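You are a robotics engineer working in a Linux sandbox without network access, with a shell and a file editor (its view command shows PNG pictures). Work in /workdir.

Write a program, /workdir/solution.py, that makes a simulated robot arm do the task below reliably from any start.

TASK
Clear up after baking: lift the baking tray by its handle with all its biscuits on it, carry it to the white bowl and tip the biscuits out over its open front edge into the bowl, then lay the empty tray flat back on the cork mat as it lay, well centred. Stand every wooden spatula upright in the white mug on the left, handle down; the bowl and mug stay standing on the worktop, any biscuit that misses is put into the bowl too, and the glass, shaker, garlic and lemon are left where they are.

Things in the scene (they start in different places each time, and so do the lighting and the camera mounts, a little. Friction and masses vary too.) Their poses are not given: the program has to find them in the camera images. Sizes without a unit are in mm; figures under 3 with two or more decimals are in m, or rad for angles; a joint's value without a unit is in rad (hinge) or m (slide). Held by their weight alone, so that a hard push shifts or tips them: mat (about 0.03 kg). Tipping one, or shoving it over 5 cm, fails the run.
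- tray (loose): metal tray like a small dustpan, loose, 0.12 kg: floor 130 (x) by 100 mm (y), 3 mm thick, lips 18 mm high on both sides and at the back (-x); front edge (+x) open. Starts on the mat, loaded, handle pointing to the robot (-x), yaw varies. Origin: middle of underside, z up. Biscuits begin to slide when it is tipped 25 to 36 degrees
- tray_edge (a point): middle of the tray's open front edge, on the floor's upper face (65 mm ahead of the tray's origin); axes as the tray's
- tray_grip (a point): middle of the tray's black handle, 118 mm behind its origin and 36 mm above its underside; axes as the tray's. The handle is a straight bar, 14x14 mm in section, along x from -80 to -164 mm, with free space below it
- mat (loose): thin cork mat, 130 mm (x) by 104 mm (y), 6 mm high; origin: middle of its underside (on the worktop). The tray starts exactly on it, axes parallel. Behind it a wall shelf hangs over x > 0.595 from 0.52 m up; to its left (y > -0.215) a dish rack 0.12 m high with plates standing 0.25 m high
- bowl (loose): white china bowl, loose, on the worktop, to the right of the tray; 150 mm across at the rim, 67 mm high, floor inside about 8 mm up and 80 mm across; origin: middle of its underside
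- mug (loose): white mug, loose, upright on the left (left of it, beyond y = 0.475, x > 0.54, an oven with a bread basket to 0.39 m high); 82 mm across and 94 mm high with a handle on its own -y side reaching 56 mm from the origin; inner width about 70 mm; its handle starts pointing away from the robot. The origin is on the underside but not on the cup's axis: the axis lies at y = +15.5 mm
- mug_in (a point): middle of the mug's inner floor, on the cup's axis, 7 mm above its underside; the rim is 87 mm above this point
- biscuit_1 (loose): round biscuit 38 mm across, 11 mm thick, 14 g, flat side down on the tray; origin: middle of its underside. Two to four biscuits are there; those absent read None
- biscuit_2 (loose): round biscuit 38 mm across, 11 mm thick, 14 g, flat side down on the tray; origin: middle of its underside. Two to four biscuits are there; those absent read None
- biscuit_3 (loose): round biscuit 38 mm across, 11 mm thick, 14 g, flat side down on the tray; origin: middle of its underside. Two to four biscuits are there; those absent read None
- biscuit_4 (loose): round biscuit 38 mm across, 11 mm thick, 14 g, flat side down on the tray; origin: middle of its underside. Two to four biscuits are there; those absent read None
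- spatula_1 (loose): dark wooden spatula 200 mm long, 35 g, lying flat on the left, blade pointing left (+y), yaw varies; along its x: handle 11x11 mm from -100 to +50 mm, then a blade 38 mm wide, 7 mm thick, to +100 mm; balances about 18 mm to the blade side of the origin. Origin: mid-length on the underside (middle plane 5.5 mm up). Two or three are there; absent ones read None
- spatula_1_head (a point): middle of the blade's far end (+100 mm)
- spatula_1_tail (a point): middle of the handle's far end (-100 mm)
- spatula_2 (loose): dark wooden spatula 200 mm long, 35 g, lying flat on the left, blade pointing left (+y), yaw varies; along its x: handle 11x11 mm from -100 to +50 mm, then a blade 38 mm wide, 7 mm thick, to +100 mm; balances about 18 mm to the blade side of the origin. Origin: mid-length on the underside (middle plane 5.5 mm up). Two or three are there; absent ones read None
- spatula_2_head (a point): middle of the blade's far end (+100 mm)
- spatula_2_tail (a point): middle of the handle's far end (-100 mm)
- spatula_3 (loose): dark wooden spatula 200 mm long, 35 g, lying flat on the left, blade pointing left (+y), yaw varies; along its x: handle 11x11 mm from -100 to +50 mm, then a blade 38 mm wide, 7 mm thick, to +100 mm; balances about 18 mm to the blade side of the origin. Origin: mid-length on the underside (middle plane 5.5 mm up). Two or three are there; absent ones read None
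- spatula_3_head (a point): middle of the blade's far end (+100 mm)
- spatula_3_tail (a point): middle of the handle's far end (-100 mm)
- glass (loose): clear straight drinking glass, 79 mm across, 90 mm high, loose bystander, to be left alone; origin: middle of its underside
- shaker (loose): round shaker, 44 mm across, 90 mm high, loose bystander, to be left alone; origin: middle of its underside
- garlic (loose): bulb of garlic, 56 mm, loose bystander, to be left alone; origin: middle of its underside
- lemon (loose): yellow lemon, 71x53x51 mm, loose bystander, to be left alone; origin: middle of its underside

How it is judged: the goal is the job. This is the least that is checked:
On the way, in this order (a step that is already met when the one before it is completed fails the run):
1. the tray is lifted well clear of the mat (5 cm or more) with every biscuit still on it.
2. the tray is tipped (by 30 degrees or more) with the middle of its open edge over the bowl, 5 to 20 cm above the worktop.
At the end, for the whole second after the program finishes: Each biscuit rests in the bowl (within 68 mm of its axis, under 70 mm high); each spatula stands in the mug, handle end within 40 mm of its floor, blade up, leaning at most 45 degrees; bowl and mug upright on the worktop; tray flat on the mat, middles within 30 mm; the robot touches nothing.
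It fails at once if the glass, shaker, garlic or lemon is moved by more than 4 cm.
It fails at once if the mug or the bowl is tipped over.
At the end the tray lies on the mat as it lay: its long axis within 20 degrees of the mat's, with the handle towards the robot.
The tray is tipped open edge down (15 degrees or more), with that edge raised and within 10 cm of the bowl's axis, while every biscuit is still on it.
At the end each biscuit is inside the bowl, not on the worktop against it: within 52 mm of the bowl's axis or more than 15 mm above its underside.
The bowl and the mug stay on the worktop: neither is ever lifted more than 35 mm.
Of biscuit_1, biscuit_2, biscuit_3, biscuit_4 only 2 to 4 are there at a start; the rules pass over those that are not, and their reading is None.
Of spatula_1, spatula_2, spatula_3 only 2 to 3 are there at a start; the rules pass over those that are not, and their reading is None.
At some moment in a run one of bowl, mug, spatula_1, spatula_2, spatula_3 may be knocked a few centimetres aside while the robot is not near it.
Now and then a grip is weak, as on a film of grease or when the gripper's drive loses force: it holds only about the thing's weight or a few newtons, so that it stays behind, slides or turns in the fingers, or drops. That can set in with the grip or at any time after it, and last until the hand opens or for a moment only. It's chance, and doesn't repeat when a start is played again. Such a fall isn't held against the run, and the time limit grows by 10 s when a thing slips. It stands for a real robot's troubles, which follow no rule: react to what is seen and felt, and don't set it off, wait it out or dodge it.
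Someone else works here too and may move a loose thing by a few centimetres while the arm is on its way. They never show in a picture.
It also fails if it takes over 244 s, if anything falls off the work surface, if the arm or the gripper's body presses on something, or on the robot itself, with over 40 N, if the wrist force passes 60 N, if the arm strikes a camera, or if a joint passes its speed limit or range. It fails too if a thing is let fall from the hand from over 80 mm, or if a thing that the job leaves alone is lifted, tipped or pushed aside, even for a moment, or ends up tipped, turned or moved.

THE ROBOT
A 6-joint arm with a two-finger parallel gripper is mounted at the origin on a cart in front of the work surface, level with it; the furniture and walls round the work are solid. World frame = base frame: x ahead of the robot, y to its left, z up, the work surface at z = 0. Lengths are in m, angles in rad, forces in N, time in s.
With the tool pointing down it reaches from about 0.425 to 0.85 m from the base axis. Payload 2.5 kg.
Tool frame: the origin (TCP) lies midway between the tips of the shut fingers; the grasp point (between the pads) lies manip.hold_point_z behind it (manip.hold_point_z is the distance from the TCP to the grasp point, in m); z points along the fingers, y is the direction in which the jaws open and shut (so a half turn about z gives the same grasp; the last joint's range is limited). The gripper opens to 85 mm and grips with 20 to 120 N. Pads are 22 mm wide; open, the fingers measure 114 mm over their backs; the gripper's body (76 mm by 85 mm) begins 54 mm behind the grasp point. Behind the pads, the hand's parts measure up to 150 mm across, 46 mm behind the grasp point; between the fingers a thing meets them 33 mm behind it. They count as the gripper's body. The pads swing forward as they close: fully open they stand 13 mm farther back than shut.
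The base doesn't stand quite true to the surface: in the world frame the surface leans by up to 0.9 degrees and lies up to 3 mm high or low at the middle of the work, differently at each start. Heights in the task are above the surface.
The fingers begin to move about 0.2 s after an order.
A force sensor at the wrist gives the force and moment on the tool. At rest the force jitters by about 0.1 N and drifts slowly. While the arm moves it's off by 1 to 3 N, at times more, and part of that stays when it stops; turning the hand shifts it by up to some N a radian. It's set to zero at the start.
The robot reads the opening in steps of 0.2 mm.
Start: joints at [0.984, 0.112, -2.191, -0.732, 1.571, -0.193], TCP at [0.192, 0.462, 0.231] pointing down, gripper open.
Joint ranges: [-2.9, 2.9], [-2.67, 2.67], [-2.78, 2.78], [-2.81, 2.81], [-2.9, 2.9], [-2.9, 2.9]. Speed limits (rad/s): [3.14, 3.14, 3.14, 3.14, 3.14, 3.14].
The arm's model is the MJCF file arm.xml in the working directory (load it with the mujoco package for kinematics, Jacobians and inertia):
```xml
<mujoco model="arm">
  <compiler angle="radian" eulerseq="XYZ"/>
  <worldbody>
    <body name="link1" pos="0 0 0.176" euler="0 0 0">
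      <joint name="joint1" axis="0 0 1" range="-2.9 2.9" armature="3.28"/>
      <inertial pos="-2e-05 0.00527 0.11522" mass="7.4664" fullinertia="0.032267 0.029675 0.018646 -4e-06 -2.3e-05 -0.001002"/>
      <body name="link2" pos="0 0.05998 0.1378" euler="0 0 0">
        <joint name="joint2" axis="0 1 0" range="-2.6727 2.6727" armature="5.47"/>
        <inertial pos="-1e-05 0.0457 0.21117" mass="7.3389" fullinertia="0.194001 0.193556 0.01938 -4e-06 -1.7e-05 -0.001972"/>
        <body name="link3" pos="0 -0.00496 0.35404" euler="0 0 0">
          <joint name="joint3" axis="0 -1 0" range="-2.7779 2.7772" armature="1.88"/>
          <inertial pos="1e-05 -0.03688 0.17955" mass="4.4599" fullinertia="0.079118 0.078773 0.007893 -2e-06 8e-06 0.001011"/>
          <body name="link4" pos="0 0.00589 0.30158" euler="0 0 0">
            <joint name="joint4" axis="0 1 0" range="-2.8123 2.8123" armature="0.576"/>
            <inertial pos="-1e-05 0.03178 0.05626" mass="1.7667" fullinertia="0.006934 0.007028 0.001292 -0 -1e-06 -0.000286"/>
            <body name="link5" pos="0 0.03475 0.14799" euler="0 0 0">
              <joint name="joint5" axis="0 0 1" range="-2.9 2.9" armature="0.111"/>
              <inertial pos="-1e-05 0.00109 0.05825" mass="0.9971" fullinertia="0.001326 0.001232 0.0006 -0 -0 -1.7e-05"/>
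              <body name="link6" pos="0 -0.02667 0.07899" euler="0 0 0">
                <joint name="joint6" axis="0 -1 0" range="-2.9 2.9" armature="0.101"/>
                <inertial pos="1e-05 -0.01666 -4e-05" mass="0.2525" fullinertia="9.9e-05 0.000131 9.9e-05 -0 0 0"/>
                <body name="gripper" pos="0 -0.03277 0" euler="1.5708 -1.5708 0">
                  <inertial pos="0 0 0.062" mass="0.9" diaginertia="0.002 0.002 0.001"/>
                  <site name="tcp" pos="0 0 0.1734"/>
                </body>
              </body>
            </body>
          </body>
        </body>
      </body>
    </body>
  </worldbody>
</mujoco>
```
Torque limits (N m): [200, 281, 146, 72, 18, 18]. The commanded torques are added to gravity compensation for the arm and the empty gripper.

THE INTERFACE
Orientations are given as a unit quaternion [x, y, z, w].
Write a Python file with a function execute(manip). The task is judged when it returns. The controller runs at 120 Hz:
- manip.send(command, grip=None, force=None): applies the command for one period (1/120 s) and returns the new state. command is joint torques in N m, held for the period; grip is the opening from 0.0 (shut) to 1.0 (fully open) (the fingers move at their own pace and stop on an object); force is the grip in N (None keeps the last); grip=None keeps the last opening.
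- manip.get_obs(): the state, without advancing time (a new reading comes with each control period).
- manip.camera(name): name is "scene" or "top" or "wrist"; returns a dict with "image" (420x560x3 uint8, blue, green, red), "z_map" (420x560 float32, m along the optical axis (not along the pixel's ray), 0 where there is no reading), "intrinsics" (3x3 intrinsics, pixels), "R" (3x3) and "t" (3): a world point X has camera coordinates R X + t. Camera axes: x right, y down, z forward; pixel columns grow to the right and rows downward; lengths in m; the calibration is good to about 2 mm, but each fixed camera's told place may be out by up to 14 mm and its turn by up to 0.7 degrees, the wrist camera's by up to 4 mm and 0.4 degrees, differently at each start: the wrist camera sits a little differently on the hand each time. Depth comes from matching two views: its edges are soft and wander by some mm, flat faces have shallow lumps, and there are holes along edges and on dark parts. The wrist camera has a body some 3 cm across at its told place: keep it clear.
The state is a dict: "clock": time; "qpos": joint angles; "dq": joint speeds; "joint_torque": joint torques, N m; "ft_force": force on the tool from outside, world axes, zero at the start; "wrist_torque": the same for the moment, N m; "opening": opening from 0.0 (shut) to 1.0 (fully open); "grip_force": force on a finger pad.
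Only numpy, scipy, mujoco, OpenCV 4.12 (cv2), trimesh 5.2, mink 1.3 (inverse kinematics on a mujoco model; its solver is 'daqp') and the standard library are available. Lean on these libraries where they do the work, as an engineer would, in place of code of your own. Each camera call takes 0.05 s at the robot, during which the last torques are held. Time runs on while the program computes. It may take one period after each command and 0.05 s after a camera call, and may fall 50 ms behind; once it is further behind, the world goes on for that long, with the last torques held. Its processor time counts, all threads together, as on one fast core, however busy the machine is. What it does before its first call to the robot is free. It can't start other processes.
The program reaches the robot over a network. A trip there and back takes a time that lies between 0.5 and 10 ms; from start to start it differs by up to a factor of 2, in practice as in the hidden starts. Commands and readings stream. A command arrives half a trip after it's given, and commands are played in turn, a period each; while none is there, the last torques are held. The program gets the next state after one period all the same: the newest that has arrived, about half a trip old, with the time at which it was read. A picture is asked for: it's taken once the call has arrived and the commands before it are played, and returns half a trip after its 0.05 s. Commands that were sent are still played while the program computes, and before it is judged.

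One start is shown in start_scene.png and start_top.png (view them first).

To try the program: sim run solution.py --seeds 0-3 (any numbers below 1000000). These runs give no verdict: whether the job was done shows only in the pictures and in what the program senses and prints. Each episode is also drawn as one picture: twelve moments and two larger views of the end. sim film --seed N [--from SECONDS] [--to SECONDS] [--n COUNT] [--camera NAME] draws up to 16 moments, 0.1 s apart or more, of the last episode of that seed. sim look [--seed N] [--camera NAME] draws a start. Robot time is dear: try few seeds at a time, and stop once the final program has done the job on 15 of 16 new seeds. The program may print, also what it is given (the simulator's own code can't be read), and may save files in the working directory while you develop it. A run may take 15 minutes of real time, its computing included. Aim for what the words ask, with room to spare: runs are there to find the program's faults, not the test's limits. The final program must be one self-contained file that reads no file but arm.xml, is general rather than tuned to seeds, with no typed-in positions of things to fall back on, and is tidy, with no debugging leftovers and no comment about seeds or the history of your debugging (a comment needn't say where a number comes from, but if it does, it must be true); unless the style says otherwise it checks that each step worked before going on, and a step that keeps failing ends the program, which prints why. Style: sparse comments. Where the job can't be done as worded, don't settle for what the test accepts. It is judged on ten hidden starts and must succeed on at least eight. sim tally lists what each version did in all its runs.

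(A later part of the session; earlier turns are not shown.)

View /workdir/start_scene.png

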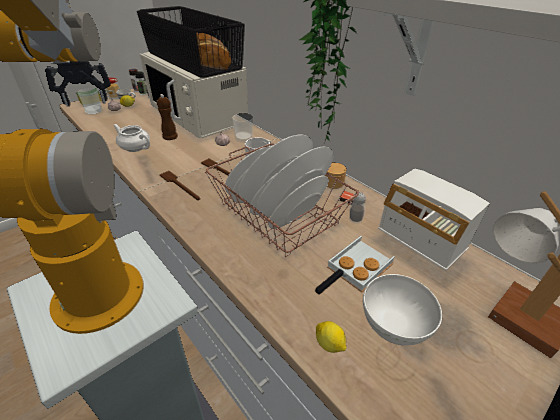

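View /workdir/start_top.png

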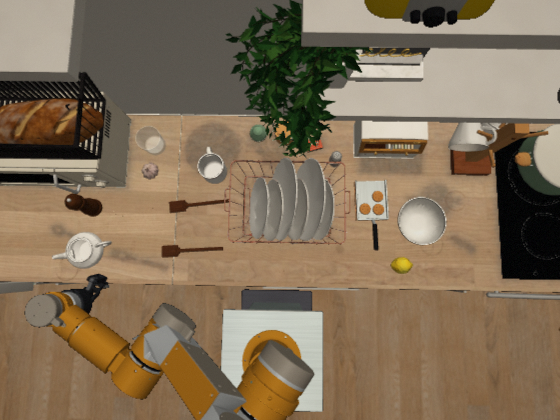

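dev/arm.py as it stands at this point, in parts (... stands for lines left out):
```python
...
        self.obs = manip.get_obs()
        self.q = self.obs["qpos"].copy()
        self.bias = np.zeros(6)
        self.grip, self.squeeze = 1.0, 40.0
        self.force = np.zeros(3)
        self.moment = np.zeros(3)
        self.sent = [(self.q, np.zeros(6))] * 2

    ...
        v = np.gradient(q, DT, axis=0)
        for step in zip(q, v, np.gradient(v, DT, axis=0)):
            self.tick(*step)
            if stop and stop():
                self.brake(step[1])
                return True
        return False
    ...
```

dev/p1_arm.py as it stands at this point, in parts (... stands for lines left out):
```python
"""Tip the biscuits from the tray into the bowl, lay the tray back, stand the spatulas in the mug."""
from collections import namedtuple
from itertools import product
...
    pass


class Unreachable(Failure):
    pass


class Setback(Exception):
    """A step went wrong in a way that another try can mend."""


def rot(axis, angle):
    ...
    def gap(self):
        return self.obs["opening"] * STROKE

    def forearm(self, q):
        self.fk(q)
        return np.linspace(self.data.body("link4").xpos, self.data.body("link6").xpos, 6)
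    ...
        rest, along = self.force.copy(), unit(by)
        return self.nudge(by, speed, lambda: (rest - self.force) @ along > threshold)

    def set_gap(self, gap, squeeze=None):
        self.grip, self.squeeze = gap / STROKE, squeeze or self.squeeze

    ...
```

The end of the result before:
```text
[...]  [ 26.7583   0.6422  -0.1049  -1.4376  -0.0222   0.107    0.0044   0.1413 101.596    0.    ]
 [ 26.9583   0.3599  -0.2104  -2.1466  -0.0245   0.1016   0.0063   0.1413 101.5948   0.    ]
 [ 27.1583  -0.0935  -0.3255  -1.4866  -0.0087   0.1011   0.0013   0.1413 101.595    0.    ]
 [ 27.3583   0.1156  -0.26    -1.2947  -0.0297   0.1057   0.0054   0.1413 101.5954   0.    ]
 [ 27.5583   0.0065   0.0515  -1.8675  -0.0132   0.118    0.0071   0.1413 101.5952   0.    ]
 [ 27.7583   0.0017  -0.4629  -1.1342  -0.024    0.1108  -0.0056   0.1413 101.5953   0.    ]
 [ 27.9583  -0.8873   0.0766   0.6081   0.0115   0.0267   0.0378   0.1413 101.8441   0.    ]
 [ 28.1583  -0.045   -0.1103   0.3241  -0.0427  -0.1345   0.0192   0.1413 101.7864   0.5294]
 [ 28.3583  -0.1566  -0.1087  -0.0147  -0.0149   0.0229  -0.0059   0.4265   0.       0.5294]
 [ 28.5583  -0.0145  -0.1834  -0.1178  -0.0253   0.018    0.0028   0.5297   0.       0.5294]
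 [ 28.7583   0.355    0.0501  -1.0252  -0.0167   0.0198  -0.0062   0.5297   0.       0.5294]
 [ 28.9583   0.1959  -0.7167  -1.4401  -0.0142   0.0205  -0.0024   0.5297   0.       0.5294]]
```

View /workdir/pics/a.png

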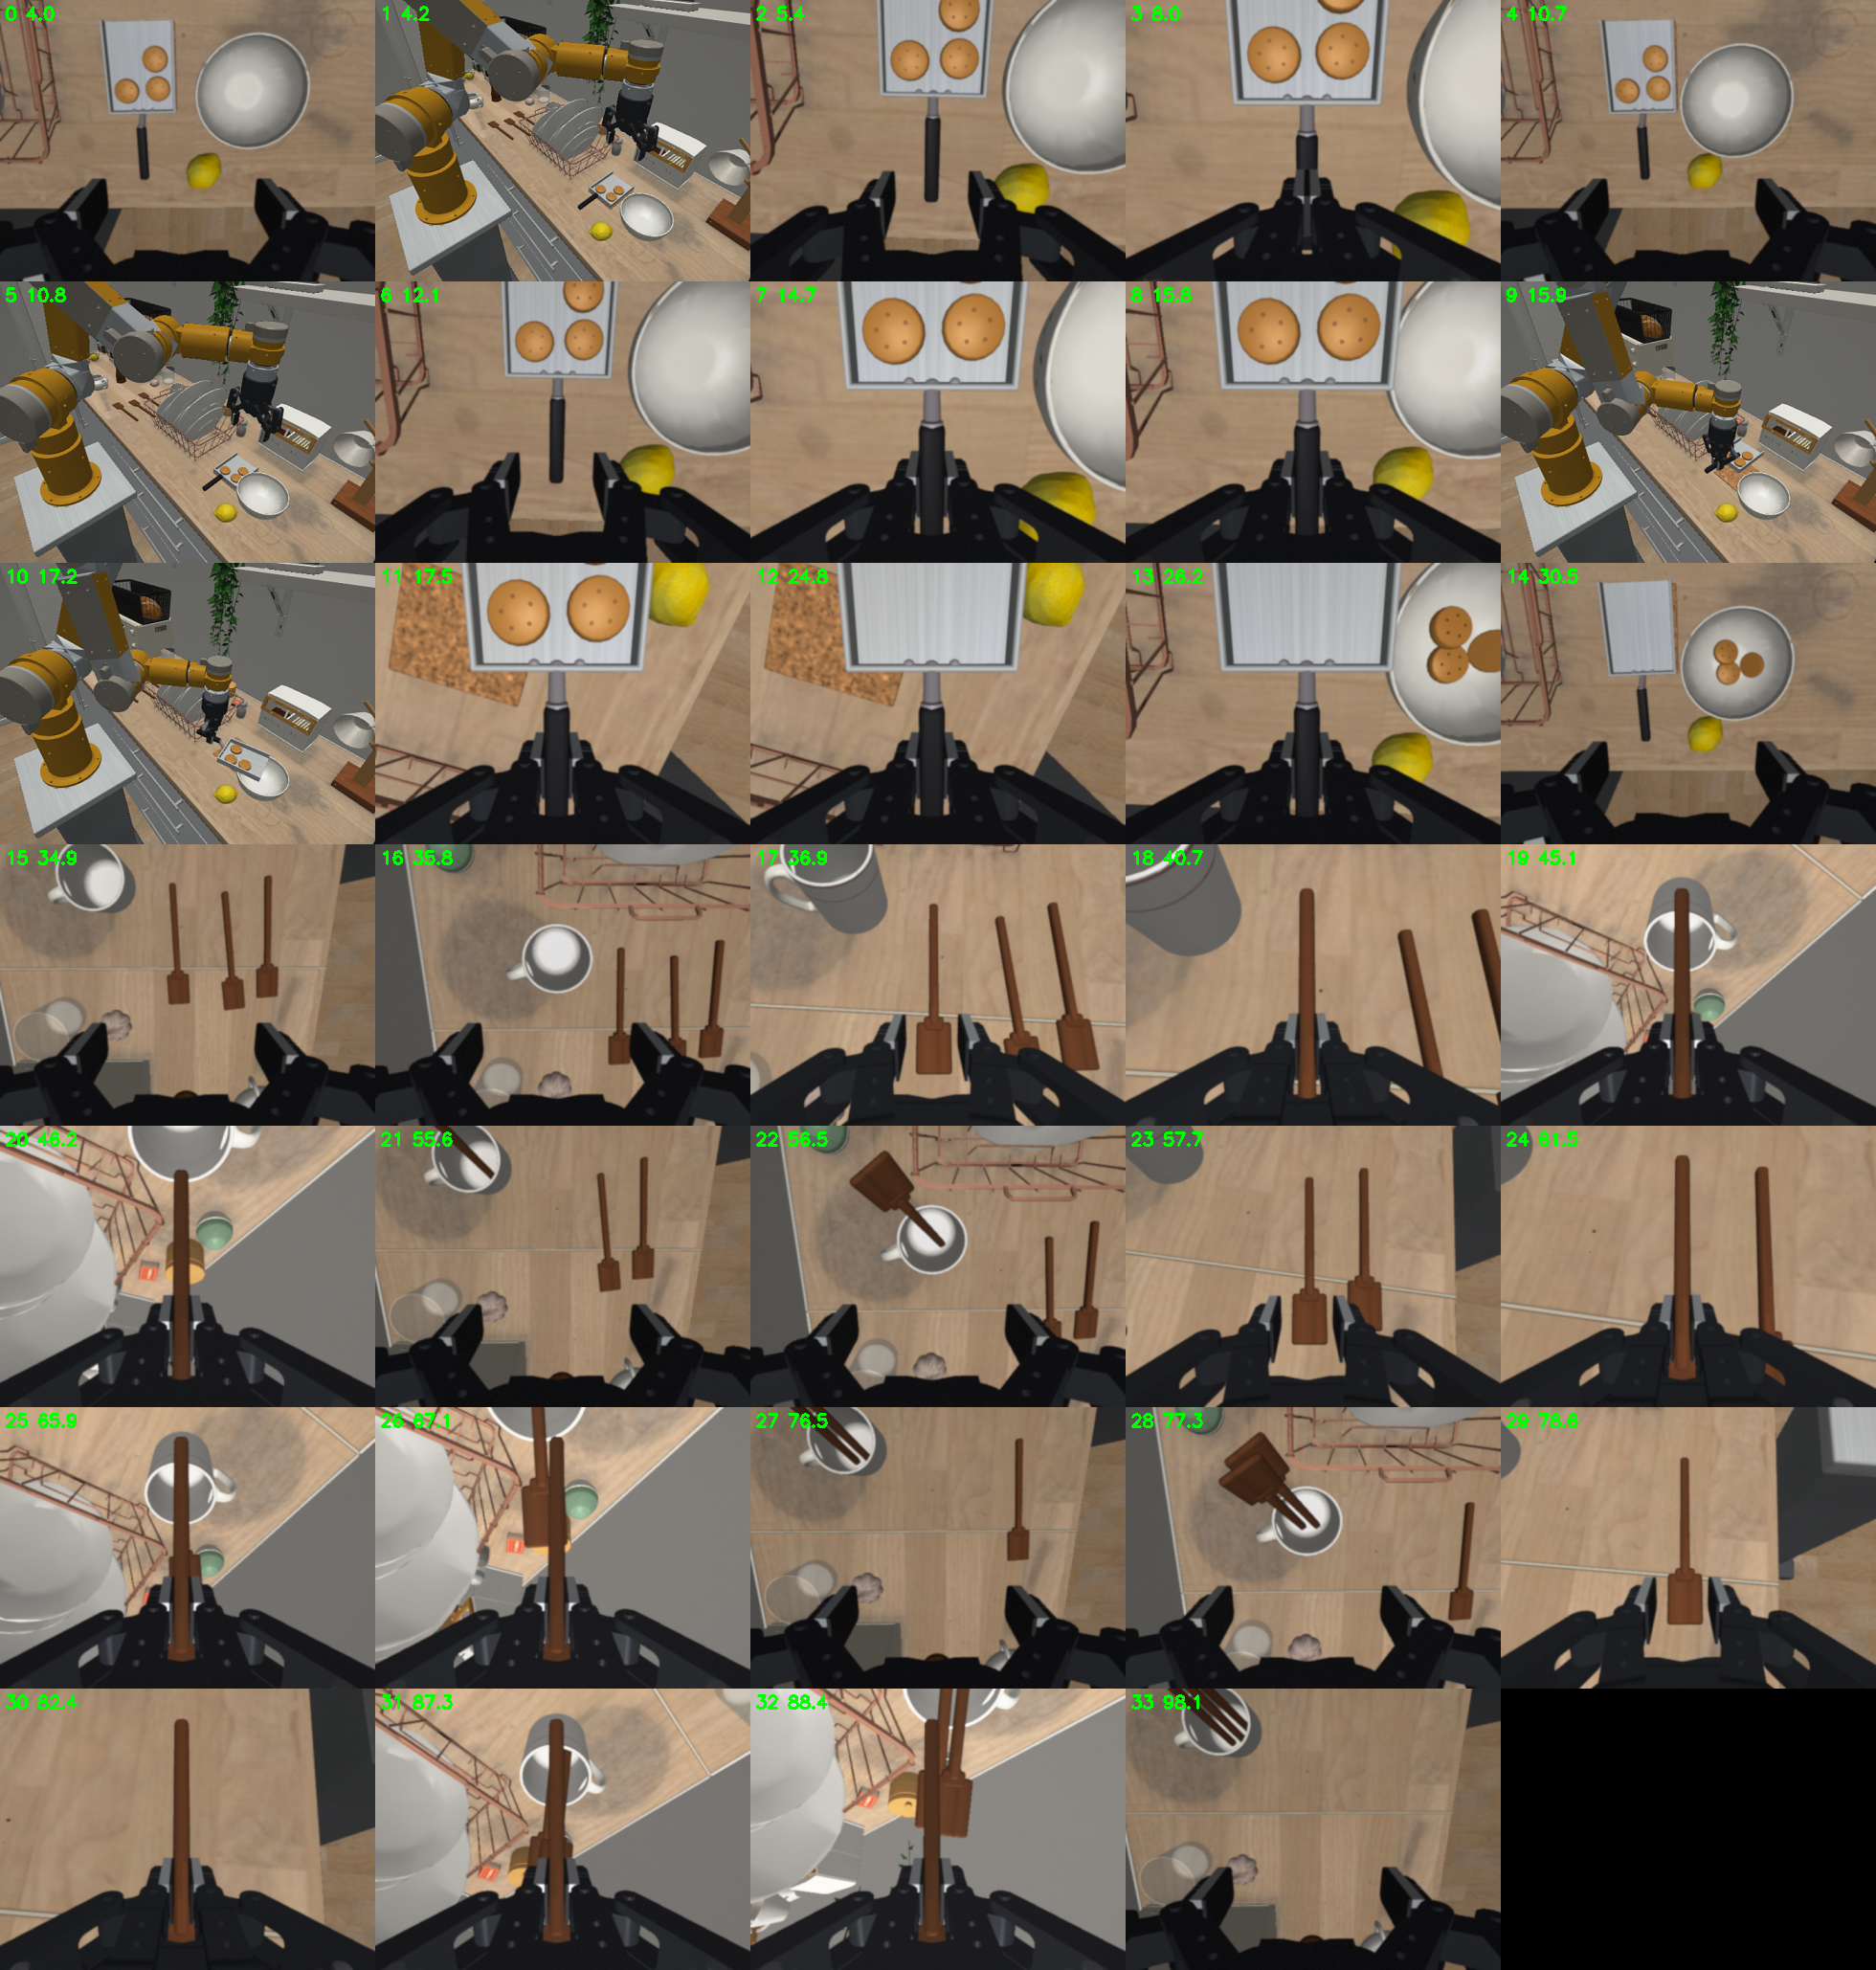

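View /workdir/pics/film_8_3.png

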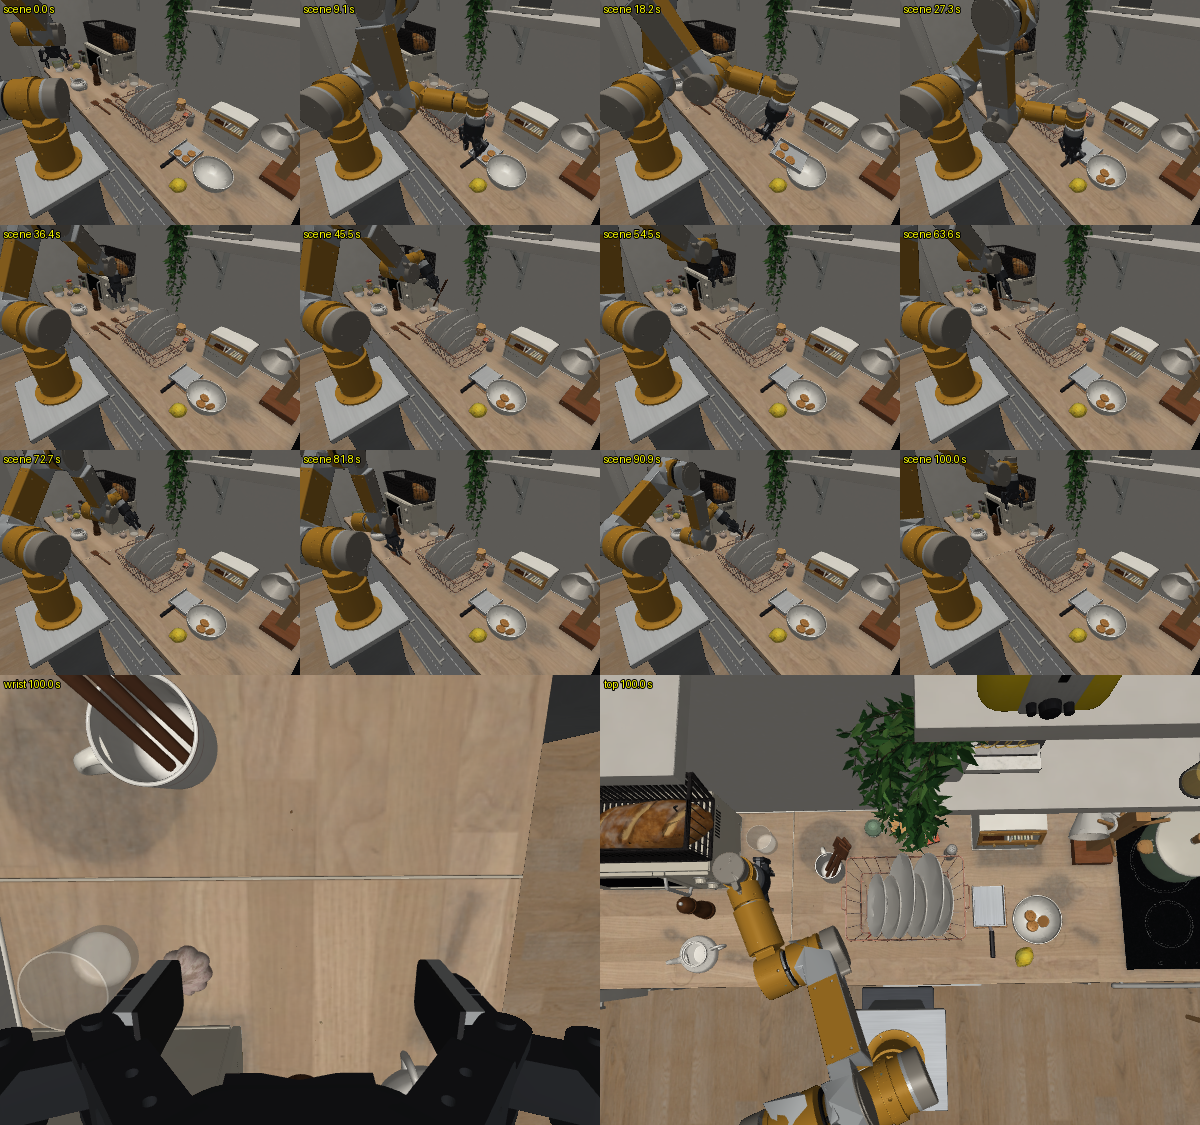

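```bash
cd /workdir/dev; python - <<'E'
from ed import *
rep('p1_arm.py',"        self.grip, self.squeeze = 1.0, 40.0\n","        self.grip, self.squeeze = 1.0, 40.0\n        self.guard = None\n")
between('p1_arm.py',"    def forearm(","    def ik(",'''    def firm(self):
        return self.obs["grip_force"] > 0.4 * self.squeeze

    def forearm(self, q):
        """Points on the middle lines of the fourth joint's housing and of the link beyond it."""
        self.fk(q)
        joint, wrist = self.data.body("link4"), self.data.body("link6")
        housing = joint.xpos + np.outer((0, -0.05, 0.05), joint.xmat.reshape(3, 3)[:, 1])
        return np.vstack([housing, np.linspace(joint.xpos, wrist.xpos, 6)[1:-1]])

''')
rep('p1_arm.py',"""            if stop and stop():
""","""            if self.guard and self.guard():
                self.brake()
                raise Setback("the grip gave way")
            if stop and stop():
""")
between('p1_arm.py',"    def feel(","    def set_gap",'''    def feel(self, by, threshold=2.5, speed=0.015, until=lambda: False):
        """Move slowly until something pushes back; True if it did."""
        self.wait(0.15)
        rest, along, end = self.force.copy(), unit(by), shifted(self.goal(), by)
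        while self.line(end, speed, lambda: (rest - self.force) @ along > threshold or until()):
            # The sensor errs while the arm moves, so a touch counts only if it lasts at rest.
            self.wait(0.12)
            if (rest - self.force) @ along > 0.5 * threshold or until():
                return True
        return False

''')
rep('p1_arm.py','''class Unreachable(Failure):
    pass


class Setback(Exception):
    """A step went wrong in a way that another try can mend."""
''','''class Setback(Failure):
    """A step went wrong in a way that another try can mend."""


class Unreachable(Setback):
    pass
''')
rep('p1_arm.py',"        self.view.level","") if 0 else None
rep('p2_see.py',"        self.hand, self.shot = hand, shot\n","        self.hand = hand\n")
rep('p2_see.py',"    def pale(self):","""    def tops(self, low):
        return self.points[self.between(low, 0.4) & ~self.own][::3]

    def pale(self):""")
rep('p2_see.py',"pitches = np.arange(-30, 80) * DEG","pitches = np.arange(-30, 80, 0.7) * DEG")
between('p2_see.py',"def find_mat","def find_biscuits",'''def find_mat(view, near):
    """Pose of the mat's upper face, or None if the part in sight does not fix it."""
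    cell, n = 0.002, 100
    seen = (apart(view.points, near.p) < (n - 1) * cell) & ~view.own
    cork = seen & view.between(0.0035, 0.009) & (view.sat > 100)
    bare = seen & view.between(-0.004, 0.0028)
    grid = np.zeros((2 * n + 1, 2 * n + 1), np.float32)
    for mask, value in ((bare, -1), (cork, 1)):
        grid[tuple(np.round((view.points[mask, :2] - near.p[:2]) / cell + n).astype(int).T)] = value
    offsets = np.dstack(np.mgrid[-45:46, -45:46]) * cell
    yaws = yaw_of(near.R[:, 0]) + np.arange(-15, 16, 3) * DEG
    shapes = [(np.abs(offsets @ rot(UP, yaw)[:2, :2]) < (0.065, 0.052)).all(2).astype(np.float32) for yaw in yaws]
    votes = np.array([cv2.filter2D(grid, -1, shape, borderType=cv2.BORDER_CONSTANT) for shape in shapes])
    k, i, j = np.unravel_index(votes.argmax(), votes.shape)
    rivals = np.argwhere(votes > votes.max() - 12)[:, 1:]
    if votes.max() < 900 or np.ptp(rivals, axis=0).max() * cell > 0.012:
        return None
    up, axis = view.normal(), heading(yaws[k])
    middle = view.above(near.p[:2] + (np.array([i, j]) - n) * cell, MAT_HEIGHT)
    return Pose(middle, frame(axis - (axis @ up) * up, up))


''')
between('p2_see.py',"def find_biscuits","    found = []\n    while",'''def find_biscuits(view):
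    """Middles of the biscuits' upper faces."""
    zone = (view.points[:, 1] < 0.1) & (view.points[:, 0] < 0.65) & ~view.own
    points = thin(view.points[view.golden() & view.between(0.0085, 0.1) & zone], 0.003)
''')
rep('p2_see.py','''        found.append(centre)
        points = points[np.linalg''','''        # Larger golden things go on beyond a biscuit's rim on all sides.
        if len(tree.query_ball_point(centre, 0.03)) < 1.75 * len(tree.query_ball_point(centre, 0.02)):
            found.append(centre)
        points = points[np.linalg''') if 0 else None
rep('p2_see.py',"def find_held_spatula",'''def count_standing(view, mug):
    """Handles that reach down into the mug."""
    inside = view.brown() & view.between(0.008, 0.1) & (apart(view.points, mug) < MUG_RIM[0])
    rods = find_rods(thin(view.points[inside], 0.0025), 0.04, 0.0055)
    return sum(abs(rod.axis[2]) > np.cos(42 * DEG) for rod in rods)


def find_held_spatula''')
E
cat > p3_job.py <<'E'


class Robot:
    """The arm with its eyes, and the moves that both halves of the job use."""

    def __init__(self, manip):
        self.io, self.arm = manip, Arm(manip)
        self.view = None
        self.held = None  # pose of the thing in the fingers, in the hand's frame

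    def say(self, text):
        print(f"{self.arm.obs['clock']:6.1f} s  {text}")

    def picture(self, camera, previous=None):
        self.arm.wait(0.15)
        view = View(self.io.camera(camera), self.arm.pose(), previous)
        self.arm.wait(DT)
        return view

    def look(self, pose=None):
        if pose is not None:
            self.arm.swing(pose)
        self.view = self.picture("wrist", self.view)
        return self.view

    def rise(self, height):
        below = height - self.arm.goal().p[2]
        if below > 0.002:
            self.arm.nudge(below * UP)

    def cross_rack(self, side):
        """Pass over the plates, short of the plant and the shelf, to the left (+1) or right (-1)."""
        for s in (-side, side):
            self.arm.swing(Pose(0.47 * heading(s * 0.7) + 0.32 * UP, tool(0)))

    def clearance(self, obstacles, pose, gap, sweep=()):
        """Room round the hand and forearm at pose and at the offsets in sweep; -1 if out of reach."""
        self.arm.wait(DT)
        try:
            forearm = self.arm.forearm(self.arm.ik(pose))
        except Unreachable:
            return -1.0
        if forearm[0, 2] < 0.13 or np.hypot(*forearm[0, :2]) < 0.19:
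            return -1.0
        outline = pose.p + hand_outline(gap) @ pose.R.T
        swept = np.vstack([outline] + [outline + offset for offset in sweep])
        return min(obstacles.distance(swept).min(), obstacles.distance(forearm, 0.09).min() - 0.055)

    def holding(self):
        return self.arm.grip == 0 and self.arm.gap() > 0.004

    def held_now(self):
        return compose(self.arm.goal(), self.held)

    def hand_for(self, thing):
        return compose(thing, inverse(self.held))

    def pinch(self, grasp, on_surface, squeeze, width, what):
        """Close on a low thing, with the fingertips just above whatever it lies on."""
        arm = self.arm
        arm.line(shifted(grasp, -0.04 * grasp.R[:, 2]))
        arm.feel(grasp.p + 0.005 * UP - arm.goal().p, 4.0, 0.07)
        if arm.feel((-0.016 if on_surface else -0.007) * UP):
            self.say(f"DBG touch {(arm.pose().p - grasp.p).round(4)}")
            arm.line(Pose(arm.pose().p + 0.0033 * UP, grasp.R))
        self.close(squeeze, width, what)

    def close(self, squeeze, width, what):
        arm = self.arm
        arm.fingers(0.0, squeeze)
        if not 0.6 * width < arm.gap() < width + 0.007:
            arm.fingers(max(0.03, arm.gap() + 0.015))
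            raise Setback(f"the fingers missed the {what}")
        arm.guard = lambda: arm.gap() < 0.004

    def release(self, gap):
        self.arm.guard = None
        self.arm.fingers(gap)

    def lower_and_release(self, height=0.008, threshold=3.0):
        """Let whatever is in the fingers down where it is."""
        arm = self.arm
        drop = arm.goal().p[2] - self.view.level(arm.goal().p) - height
        if self.holding() and drop > 0.002:
            arm.feel(-drop * UP, threshold, 0.05, lambda: not self.holding())
        self.release(max(0.04, arm.gap() + 0.015))

    def repeat(self, what, step, recover, tries):
        """Repeat step until it finds nothing left to do."""
        why = "it is still not done"
        for _ in range(tries):
            try:
                self.arm.guard = None
                if self.arm.grip == 0:
                    recover()
                self.rise(0.2)
                if step():
                    return
            except Setback as setback:
                why = str(setback)
                self.say(f"setback: {why}")
        raise Failure(f"could not {what}: {why}")


class Biscuits:
    """Tips the biscuits into the bowl, lays the tray back and gathers any that missed."""

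    LOOKS = [Pose(np.array(p), tool(0)) for p in
             ((0.39, -0.37, 0.24), (0.47, -0.47, 0.26), (0.33, -0.34, 0.32), (0.38, -0.56, 0.26))]
    GAP = 0.045

    def __init__(self, robot):
        self.robot, self.arm = robot, robot.arm
        self.mat = self.bowl = self.scene_offset = None
        self.count = 0
        self.tipped = False
        self.has_tray = False

    def run(self):
        self.robot.repeat("get the biscuits into the bowl and the tray onto the mat", self.step, self.recover, 12)

    def step(self):
        tray, biscuits = self.survey()
        load = [b for b in biscuits if self.on_tray(tray, b)]
        if self.mat is None:
            self.mat, self.count = tray, len(load)
            self.robot.say(f"{len(load)} biscuits on the tray")
        strays = [b for b in biscuits if not self.on_tray(tray, b) and not self.in_bowl(b)]
        self.robot.say(f"DBG tray {local(self.mat, tray.p).round(3)} {(Rotation.from_matrix(self.mat.R.T @ tray.R).as_rotvec() / DEG).round()} load {len(load)} strays {len(strays)} all {len(biscuits)}")
        # Biscuits spilt on the way go back on the tray, to be poured with the rest.
        reload = strays and not self.tipped and len(load) + len(strays) == len(biscuits)
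        if reload and tray.R[2, 2] > np.cos(6 * DEG):
            self.move_biscuit(strays[0], self.free_place(tray, load))
        elif reload or load or not self.tipped or not self.on_mat(tray):
            self.grasp_tray(tray)
            self.lift_tray()
            if not reload and (load or not self.tipped):
                self.tip_tray()
            self.lay_tray()
        else:
            if not strays and len(biscuits) < self.count:
                strays = self.search()
            if not strays:
                self.robot.say(f"tray on the mat; {len(biscuits)} of {self.count} biscuits show in the bowl, none outside")
                return True
            self.move_biscuit(strays[0], Pose(self.bowl + 0.04 * UP, np.eye(3)))
        return False

    def recover(self):
        robot, arm = self.robot, self.arm
        if self.has_tray and robot.holding():
            self.has_tray = False
            slip = self.tray_slip()
            robot.say(f"DBG recover {slip} {arm.firm()}")
            if slip is not None and abs(slip[0]) < 10 * DEG and arm.firm():
                self.follow_slip(*slip)
                self.level_tray()
                self.lay_tray()
                return
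            # A light grip lets the tray turn flat as its edge meets the ground.
            arm.set_gap(0.0, 20)
        self.has_tray = False
        robot.lower_and_release(0.02)

    @staticmethod
    def on_tray(tray, biscuit):
        x, y, z = local(tray, biscuit)
        return abs(x) < 0.068 and abs(y) < 0.05 and 0.005 < z < 0.04

    def in_bowl(self, biscuit):
        off, height = apart(biscuit, self.bowl), biscuit[2] - self.bowl[2]
        return off < 0.05 or (off < BOWL_RIM[0] and height > 0.025)

    def on_mat(self, tray):
        turn = Rotation.from_matrix(self.mat.R.T @ tray.R).magnitude()
        return np.linalg.norm(tray.p - self.mat.p) < 0.01 and turn < 7 * DEG

    def survey(self):
        self.arm.set_gap(STROKE)
        tray = bowl = None
        for pose in self.LOOKS:
            view = self.robot.look(pose)
            tray, bowl = find_tray(view) or tray, find_bowl(view, 0.45)
            if tray is not None and bowl is not None:
                self.bowl = bowl
                return tray, find_biscuits(view)
        raise Setback("the tray is not to be seen" if tray is None else "the bowl is not to be seen")

    def search(self):
        for pose in self.LOOKS[1:]:
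            strays = [b for b in find_biscuits(self.robot.look(pose)) if not self.in_bowl(b)]
            if strays:
                return strays
        return []

    def scene_bowl(self):
        view = self.robot.picture("scene")
        rims = find_rims(view, BOWL_RIM, apart(view.points, self.bowl) < 0.16, 0.4)
        return rims[0] if rims else None

    def bowl_moved(self):
        seen = None if self.scene_offset is None else self.scene_bowl()
        self.robot.say(f"DBG bowl {seen is not None and (seen + self.scene_offset - self.bowl).round(4)}")
        if seen is None or apart(seen + self.scene_offset, self.bowl) < 0.007:
            return False
        self.bowl = self.robot.view.above(seen + self.scene_offset)
        self.robot.say("the bowl has moved")
        return True

    def handle_grasp(self, tray):
        # The hand leans with a tray that lies nose down, but never back towards the rack.
        nose_up = max(0.0, np.arcsin(tray.R[2, 0]))
        R = tray.R @ rot(Y, nose_up) @ tool(0)
        p = tray.p + tray.R @ TRAY_GRIP + self.robot.io.hold_point_z * R[:, 2]
        return Pose(np.r_[p[:2], max(p[2], self.robot.view.level(p) + 0.008)], R)

    def grasp_tray(self, tray):
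        robot, arm = self.robot, self.arm
        # The carried tray hides the bowl from the wrist camera, so the scene camera is tied to it now.
        seen = self.scene_bowl()
        if seen is not None and apart(seen, self.bowl) < 0.03:
            self.scene_offset = self.bowl - seen
        arm.set_gap(self.GAP)
        for _ in range(3):
            grasp = self.handle_grasp(tray)
            arm.swing(shifted(grasp, -0.1 * grasp.R[:, 2]))
            before, tray = tray, find_tray(robot.look())
            if tray is None:
                raise Setback("lost sight of the tray's handle")
            if apart(before.p, tray.p) < 0.012:
                break
        grasp = self.handle_grasp(tray)
        arm.line(shifted(grasp, -0.04 * grasp.R[:, 2]))
        if arm.feel(0.04 * grasp.R[:, 2], 5.0, 0.07) and arm.goal().p[2] > grasp.p[2] + 0.008:
            raise Setback("the fingers came down on something beside the handle")
        robot.close(100, 0.014, "handle")
        robot.held, self.has_tray = compose(inverse(arm.goal()), tray), True
        arm.guard = lambda: not arm.firm()

    def tray_slip(self):
        view = self.robot.look()
        return find_held_tray(view, compose(view.hand, self.robot.held)) if self.robot.holding() else None

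    def follow_slip(self, pitch, sink):
        R = rot(Y, pitch)
        self.robot.held = compose(self.robot.held, Pose(TRAY_GRIP - R @ (TRAY_GRIP + sink * UP), R))

    def check_tray(self):
        slip = self.tray_slip()
        self.robot.say(f"DBG sag {slip and (round(slip[0]/DEG,1), slip[1])} m {(self.arm.moment @ self.arm.goal().R).round(3)}")
        if slip is None:
            raise Setback("the tray has left the fingers")
        if abs(slip[0]) > 6 * DEG or abs(slip[1]) > 0.008 or not self.arm.firm():
            raise Setback("the tray has slipped in the fingers")
        self.follow_slip(*slip)

    def carry(self, tray, speed):
        """Move the level tray, stopping if its weight comes off the wrist."""
        arm = self.arm

        def leverage():
            return arm.moment @ arm.pose().R[:, 1]

        goal, rest, readings = self.robot.hand_for(tray), leverage(), []

        def unloaded():
            readings.append(leverage() - rest)
            return np.mean(readings[-10:]) > 0.07

        upright = (goal.R[:, 2] @ arm.goal().R[:, 2]) > np.cos(3 * DEG)
        while arm.line(goal, speed, unloaded if upright else None):
            self.robot.say("DBG unloaded")
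            self.check_tray()
            upright = False

    def carry_height(self):
        return self.bowl[2] + 0.084

    def lift_tray(self):
        self.arm.nudge(0.015 * UP, 0.05)
        self.check_tray()
        self.level_tray()

    def level_tray(self):
        tray = self.robot.held_now()
        below = self.carry_height() - min(tray.p[2], (tray.p + tray.R @ TRAY_EDGE)[2])
        if tray.R[2, 2] < np.cos(4 * DEG) and below > 0:
            self.carry(shifted(tray, below * UP), 0.08)
        self.carry(Pose(np.r_[tray.p[:2], self.carry_height()], rot(UP, yaw_of(tray.R[:, 0]))), 0.08)
        self.check_tray()

    def pouring(self, angle):
        """Pose of the tray over the bowl, tipped by angle, with its handle clear of the rack."""
        yaw = -np.arcsin(np.clip((RACK_SIDE - 0.06 - self.bowl[1]) / 0.175, 0.3, np.sin(75 * DEG)))
        R = rot(UP, yaw) @ rot(Y, angle)
        back = 0.022 * min(1.0, angle / (20 * DEG))
        edge = np.r_[self.bowl[:2], self.carry_height() + 0.003] - back * heading(yaw) - 0.014 * angle * UP
        return Pose(edge - R @ TRAY_EDGE, R)

    def tilt_tray(self, start, end, seconds):
        angles = np.linspace(start, end, 6)[1:] * DEG
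        self.arm.trace([self.robot.hand_for(self.pouring(a)) for a in angles], seconds)

    def tip_tray(self):
        self.bowl_moved()
        self.carry(self.pouring(0), 0.05)
        if self.bowl_moved():
            self.carry(self.pouring(0), 0.05)
        self.check_tray()
        self.tilt_tray(0, 20, 1.0)
        self.tilt_tray(20, 50, 3.0)
        self.tipped = True
        self.arm.wait(0.3)
        self.check_tray()
        self.tilt_tray(50, 0, 1.6)
        self.check_tray()

    def lay_tray(self):
        robot, arm = self.robot, self.arm
        mat = find_mat(robot.view, self.mat)
        robot.say(f"DBG mat {mat and local(self.mat, mat.p).round(4)} {mat and yaw_of(self.mat.R.T @ mat.R[:, 0])/DEG}")
        if mat is not None and (apart(mat.p, self.mat.p) > 0.009 or mat.R[:, 0] @ self.mat.R[:, 0] < np.cos(7 * DEG)):
            self.mat = mat
            robot.say("the mat has moved")
        self.carry(Pose(np.r_[self.mat.p[:2], self.carry_height()], self.mat.R), 0.08)
        self.check_tray()
        arm.line(robot.hand_for(shifted(self.mat, 0.007 * UP)), 0.1)
        arm.feel(-0.014 * UP, 1.5)
        robot.say(f"DBG laid {local(self.mat, robot.held_now().p).round(4)}")
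        robot.release(self.GAP)
        self.has_tray = False
        robot.rise(0.2)

    def free_place(self, tray, load):
        places = [tray.p + tray.R @ (x, y, 0.021) for x in (-0.03, 0.0, 0.03) for y in (-0.024, 0.024)]
        return Pose(max(places, key=lambda p: min([apart(p, b) for b in load] + [0.045])), tray.R)

    def biscuit_grasp(self, biscuit, gap):
        view = self.robot.view
        tops = view.tops(0.009)
        obstacles = Obstacles(tops[np.linalg.norm(tops - biscuit, axis=1) > 0.024])
        base = np.r_[biscuit[:2], max(view.level(biscuit) + 0.0015, biscuit[2] - 0.01)]
        best, grasp = -0.5, None
        for tilt, yaw in product(np.array([0, 20, -20, 35, -35]) * DEG, np.arange(-150, 61, 15) * DEG):
            pose = Pose(base + 0.011 * abs(np.sin(tilt)) * UP, tool(yaw, tilt))
            room = self.robot.clearance(obstacles, pose, gap, np.outer((-0.03, -0.06), pose.R[:, 2]))
            if room - 0.005 * abs(tilt) > best:
                best, grasp = room - 0.005 * abs(tilt), pose
            if room > 0.012:
                break
        self.robot.say(f"DBG biscuit {biscuit.round(3)} room {best:.4f}")
        if grasp is None:
            raise Setback("no way to reach a stray biscuit")
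        return grasp

    def move_biscuit(self, biscuit, place):
        robot, arm = self.robot, self.arm
        gap = 0.052
        seen = find_biscuits(robot.look(Pose(np.r_[min(biscuit[0] - 0.02, 0.5), min(biscuit[1], -0.3), 0.2], tool(0))))
        biscuit = min(seen + [biscuit + 0.03 * UP], key=lambda b: np.linalg.norm(b - biscuit))
        grasp = self.biscuit_grasp(biscuit, gap)
        arm.set_gap(gap)
        arm.swing(shifted(grasp, -0.14 * grasp.R[:, 2]))
        robot.pinch(grasp, True, 30, 0.038, "biscuit")
        arm.nudge(-0.05 * grasp.R[:, 2], 0.1)
        robot.rise(0.1)
        tilt = np.arcsin(grasp.R[2, 0])
        drop = Pose(place.p, tool(yaw_of(place.R[:, 0]) - 90 * DEG, tilt))
        arm.swing(Pose(np.r_[drop.p[:2], 0.1], drop.R))
        arm.feel(drop.p - arm.goal().p, 3.0, 0.06)
        robot.release(0.048)


class Spatulas:
    """Stands the spatulas in the mug, each leaning away from the hand."""

    LOOK = Pose(np.array([0.48, 0.28, 0.29]), tool(-90 * DEG))
    WIDE_LOOKS = [Pose(np.array(p), tool(0)) for p in ((0.38, 0.22, 0.33), (0.4, 0.42, 0.3), (0.56, 0.27, 0.3))]
    GAP = 0.032

    def __init__(self, robot):
        self.robot, self.arm = robot, robot.arm
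        self.mug = self.furniture = self.clutter = None
        self.count = 0

    def run(self):
        self.furniture = self.robot.look().tops(0.105)
        self.robot.repeat("stand the spatulas in the mug", self.step, self.recover, 12)

    def step(self):
        robot = self.robot
        self.arm.set_gap(STROKE)
        view = robot.look(self.LOOK)
        self.locate_mug(view, self.mug is None)
        self.clutter = view.tops(0.006)
        lying = find_spatulas(view, self.mug)
        self.locate_mug(robot.look(Pose(self.mug + 0.045 * Y + 0.24 * UP, self.LOOK.R)), True)
        standing, entries = count_standing(robot.view, self.mug), self.entries()
        self.count = min(3, max(self.count, standing + len(lying)))
        if not lying and standing < self.count:
            lying = self.search()
        robot.say(f"{standing} of {self.count} spatulas show in the mug, {len(lying)} outside")
        if not lying:
            return True
        if self.grasp(lying):
            self.insert(entries)
        else:
            self.lay_down()
        return False

    def recover(self):
        if self.robot.holding() and self.arm.goal().p[2] > 0.06:
            self.lay_down()
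        else:
            self.robot.lower_and_release()

    def locate_mug(self, view, needed):
        mug = find_mug(view, 0.45)
        if mug is None and needed:
            mug = find_mug(self.robot.look(self.WIDE_LOOKS[2]), 0.4)
            if mug is None:
                raise Setback("the mug is not to be seen")
        self.mug = self.mug if mug is None else mug

    def search(self):
        for pose in self.WIDE_LOOKS:
            view = self.robot.look(pose)
            lying = find_spatulas(view, self.mug)
            if lying:
                self.clutter = np.vstack([self.clutter, view.tops(0.006)])
                return lying
        return []

    def obstacles(self, without=None):
        tops = np.vstack([self.clutter, self.furniture])
        if without is not None:
            along, off = along_and_off(without, tops)
            tops = tops[(along < -0.012) | (along > 0.212) | (off > np.where(along > 0.135, 0.027, 0.014))]
        return Obstacles(tops)

    def hold(self, spatula, site, tilt, flip):
        """Hand pose across the handle, site from its tail; tilt leans the hand over the blade."""
        R = tool(yaw_of(-spatula.axis), tilt) @ rot(UP, np.pi * flip)
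        on_handle = spatula.start + site * spatula.axis
        lowest = max(self.robot.view.level(on_handle) + 0.0015, on_handle[2] - 0.011)
        return Pose(np.r_[on_handle[:2], lowest + 0.011 * abs(np.sin(tilt))], R)

    def choose_hold(self, spatula):
        """The best hold as (score, fit for the mug, (site, tilt, flip)); an unfit one serves to move the spatula."""
        obstacles = self.obstacles(spatula)
        ready = product((0, -0.012, 0.012, -0.024), (30, 22), (0,))
        makeshift = product((0, -0.03, 0.02, -0.06), (0, 15, -15, -30), (0, 1))
        best = (-np.inf, False, None)
        for fit, options in ((True, ready), (False, makeshift)):
            for offset, tilt, flip in options:
                hold = (SPATULA_BALANCE + offset, tilt * DEG, flip)
                pose = self.hold(spatula, *hold)
                room = self.robot.clearance(obstacles, pose, self.GAP, np.outer((-0.03, -0.06), pose.R[:, 2]))
                score = min(room, 0.01) - 0.05 * abs(offset) - (0.0002 * (30 - tilt) if fit else 0.007)
                best = max(best, (score, fit, hold), key=lambda option: option[0])
                if room > 0.01:
                    return best
            if best[0] > 0.003:
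                break
        return best

    def grasp(self, lying):
        """Pick up the handiest spatula; True if the hold will do for the mug."""
        robot, arm = self.robot, self.arm
        lying.sort(key=lambda s: apart(s.start + 0.1 * s.axis, self.mug))
        choices = [(self.choose_hold(s), s) for s in lying]
        (score, fit, hold), spatula = max(choices, key=lambda c: min(c[0][0], 0.007))
        robot.say(f"DBG hold {score:.4f} {fit} {hold} {spatula.start.round(3)} {spatula.axis.round(2)}")
        if score < -0.5:
            raise Setback("no way to reach a spatula")
        arm.set_gap(self.GAP)
        pose = self.hold(spatula, *hold)
        above = shifted(pose, -0.125 * pose.R[:, 2])
        arm.swing(Pose(np.r_[above.p[:2], 0.21], above.R))
        arm.line(above)
        site = spatula.start + hold[0] * spatula.axis
        seen = find_spatulas(robot.look(), self.mug)
        if seen:
            nearest = min(seen, key=lambda s: apart(s.start + hold[0] * s.axis, site))
            moved = apart(nearest.start + hold[0] * nearest.axis, site)
            robot.say(f"DBG refined {moved:.4f}")
            if moved > 0.012 and fit:
                raise Setback("the spatula is no longer where it was")
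            spatula = nearest if moved < 0.012 else spatula
        flat = site[2] - robot.view.level(site) < 0.015
        robot.pinch(self.hold(spatula, *hold), flat, 60, 0.011, "spatula")
        robot.held = compose(inverse(arm.goal()), Pose(spatula.start, frame(spatula.axis, UP)))
        arm.nudge(0.025 * UP, 0.08)
        if fit and (self.check_hold() > 12 * DEG or not arm.firm()):
            raise Setback("the spatula is loose in the fingers")
        return fit

    def check_hold(self):
        """Measure the spatula in the fingers again; returns how far it has turned."""
        robot = self.robot
        rod = find_held_spatula(robot.look()) if robot.holding() else None
        if rod is None:
            raise Setback("the spatula has slipped")
        turned = np.arccos(np.clip(rod.axis @ robot.held.R[:, 0], -1, 1))
        robot.held = Pose(rod.start, frame(rod.axis * (1, 0, 1), -UP))
        robot.say(f"DBG held {rod.start.round(4)} turned {turned/DEG:.1f} {self.arm.obs['grip_force']:.0f}")
        return turned

    def lay_down(self):
        """Put the spatula on a free part of the worktop, blade to the left."""
        robot, arm = self.robot, self.arm
        obstacles = self.obstacles()
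        body = np.outer(np.linspace(-0.01, 0.21, 12), Y) + 0.02 * UP
        tails = [robot.view.above((x, y), 0.006) for x in np.arange(0.35, 0.49, 0.01) for y in (0.21, 0.23)]
        tail = max(tails, key=lambda t: obstacles.distance(t + body, 0.06).min())
        goal = robot.hand_for(Pose(tail, frame(Y, UP)))
        if robot.clearance(obstacles, goal, self.GAP) < -0.5 or goal.R[2, 2] > -0.6:
            goal = Pose(tail + SPATULA_BALANCE * Y, tool(-90 * DEG))
        robot.rise(0.25 if apart(arm.goal().p, self.mug) < 0.07 else 0.16)
        arm.swing(shifted(goal, 0.15 * UP))
        robot.lower_and_release(0.006, 2.0)

    @staticmethod
    def leaning(tail, side, lean):
        """Pose of a spatula on its tail, leaning away from the hand, which is towards side."""
        return Pose(tail, frame(np.cos(lean) * UP - np.sin(lean) * heading(side), heading(side)))

    def entries(self):
        """Ways into the mug as (spot on its floor, side, lean), those with most room first."""
        view, mug = self.robot.view, self.mug
        taken = Obstacles(view.points[view.brown() & (view.height > 0.013) & (apart(view.points, mug) < 0.13)])
        spots = np.array([r * heading(a) for r in (0.01, 0.019) for a in np.arange(0, 360, 20) * DEG])
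        tails = mug + MUG_FLOOR * UP + spots
        fingers = list(product([SPATULA_BALANCE], (-0.032, 0.0, 0.032), (-0.008, 0.012)))
        blade = list(product((0.15, 0.175, 0.2), (-0.014, 0.014), [0]))
        shape = np.vstack([np.outer(np.arange(0, 0.2, 0.012), X), fingers, blade])
        options = []
        for side, lean in product(np.array([105, 120, 135, 150]) * DEG, np.array([8, 16, 22]) * DEG):
            R = self.leaning(mug, side, lean).R
            room = taken.distance(tails[:, None] + shape @ R.T).min(1) - 0.0065
            wall = 0.03 - np.maximum(apart(tails, mug), apart(tails + 0.09 * R[:, 0], mug))
            score = np.minimum(np.minimum(room, wall), 0.011) + 0.2 * spots @ heading(side)
            score += 0.01 * lean - 0.006 * abs(side - 120 * DEG)
            options += [(score[i], spots[i], side, lean) for i in np.argsort(-score)[:4]]
            self.arm.wait(DT)
        return [option[1:] for option in sorted(options, key=lambda option: -option[0])]

    def choose_entry(self, entries):
        robot = self.robot
        tops = np.vstack([self.clutter, self.furniture])
        obstacles = Obstacles(tops[apart(tops, self.mug) > 0.11])
        best, choice = 0.0, None
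        for spot, side, lean in entries:
            goal = self.leaning(self.mug + spot + MUG_FLOOR * UP, side, lean)
            sweep = (0.06 * goal.R[:, 0], 0.12 * goal.R[:, 0], 0.035 * heading(side), 0.035 * heading(side) + 0.1 * UP)
            room = robot.clearance(obstacles, robot.hand_for(goal), 0.04, sweep)
            if room > best:
                best, choice = room, (spot, side, lean)
            if room > 0.015:
                break
        robot.say(f"DBG entry {choice and (choice[0].round(3), round(choice[1]/DEG), round(choice[2]/DEG))} {best:.3f} mug {self.mug.round(3)}")
        if choice is None:
            raise Setback("no way into the mug with this hold")
        return choice

    def follow_mug(self, coverage):
        """Measure the mug past the held spatula; True if it is not where it was."""
        mug = find_mug(self.robot.view, coverage)
        self.robot.say(f"DBG mug {mug is not None and (mug - self.mug).round(4)}")
        if mug is None:
            return False
        moved, self.mug = apart(mug, self.mug) > 0.009, mug
        return moved

    def insert(self, entries):
        robot, arm = self.robot, self.arm
        robot.rise(0.16)
        for _ in range(4):
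            spot, side, lean = self.choose_entry(entries)
            # Leaning further, the camera sees both the tail and the mug's whole rim.
            arm.swing(robot.hand_for(self.leaning(self.mug + 0.075 * heading(side) + 0.135 * UP, side, 30 * DEG)))
            if self.check_hold() > 8 * DEG or self.follow_mug(0.4):
                continue
            goal = self.leaning(self.mug + spot + MUG_FLOOR * UP, side, lean)
            axis = goal.R[:, 0]
            arm.line(robot.hand_for(shifted(goal, 0.115 * axis)), 0.12)
            if self.check_hold() > 5 * DEG:
                continue
            arm.line(robot.hand_for(shifted(goal, 0.105 * axis)), 0.12)
            if not arm.feel(-0.098 * axis, 2.0, 0.06):
                arm.feel(-0.021 * axis, 2.0)
            short = (robot.held_now().p - goal.p) @ axis
            robot.say(f"DBG short {short:.4f}")
            if short < 0.012:
                arm.nudge(0.001 * axis)
                robot.release(0.04)
                arm.wait(0.2)
                arm.nudge(0.035 * heading(side) + 0.015 * UP, 0.1)
                robot.rise(0.25)
                return
            arm.nudge((0.125 - short) * axis, 0.1)
            entries = [entry for entry in entries if apart(entry[0], spot) > 0.008]
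        raise Setback("the spatula would not go down into the mug")


def execute(manip):
    robot = Robot(manip)
    try:
        robot.cross_rack(-1)
        Biscuits(robot).run()
        robot.cross_rack(1)
        Spatulas(robot).run()
        robot.say("done")
    except Failure as reason:
        robot.say(f"stopped: {reason}")
    robot.arm.wait(0.3)
E
sh mk.sh; python -c "
from off import *
r=pickle.load(open('data/r0.pkl','rb'))['shots'];v=None;V={}
for i,(t,n,c,p) in enumerate(r):
  if n=='wrist': v=V[i]=View(c,Pose(*p),v)
t=T('tray',find_tray,V[0]);T('tray',find_tray,V[4]);T('tray',find_tray,V[14])
for i in (11,12,13):T('mat',find_mat,V[i],t);T('b',find_biscuits,V[i])
for i in (16,21,22,27,28,33):T('n',count_standing,V[i],np.array([.591,.194,0]))
T('h',find_held_tray,V[8],compose(V[8].hand,compose(inverse(V[7].hand),shifted(t,.025*UP))))
"
```

```text
   tray 10ms Pose(p=array([ 0.4648, -0.3068,  0.0034]), R=array([[ 0.9991, -0.0417, -0.0127],
       [ 0.0416,  0.9991, -0.0076],
       [ 0.013 ,  0.0071,  0.9999]]))
   tray 8ms Pose(p=array([ 0.4645, -0.3058,  0.0034]), R=array([[ 0.999 , -0.0432, -0.013 ],
       [ 0.0431,  0.999 , -0.0078],
       [ 0.0134,  0.0072,  0.9999]]))
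   tray 8ms Pose(p=array([ 0.4665, -0.3036,  0.003 ]), R=array([[ 0.9979, -0.0636, -0.0132],
       [ 0.0635,  0.998 , -0.0078],
       [ 0.0137,  0.0069,  0.9999]]))
   mat 40ms None
   b 4ms [array([ 0.4108, -0.3439,  0.091 ]), array([ 0.368 , -0.3616,  0.0911])]
   mat 33ms None
   b 1ms []
   mat 34ms None
   b 3ms [array([ 0.4056, -0.437 ,  0.0153]), array([ 0.4387, -0.4307,  0.0195]), array([ 0.4173, -0.4662,  0.0186])]
   n 7ms 0
   n 11ms 1
   n 8ms 1
   n 11ms 3
   n 10ms 2
   n 11ms 3
   h 12ms (np.float64(0.0017453292519937964), np.float64(0.001))
```

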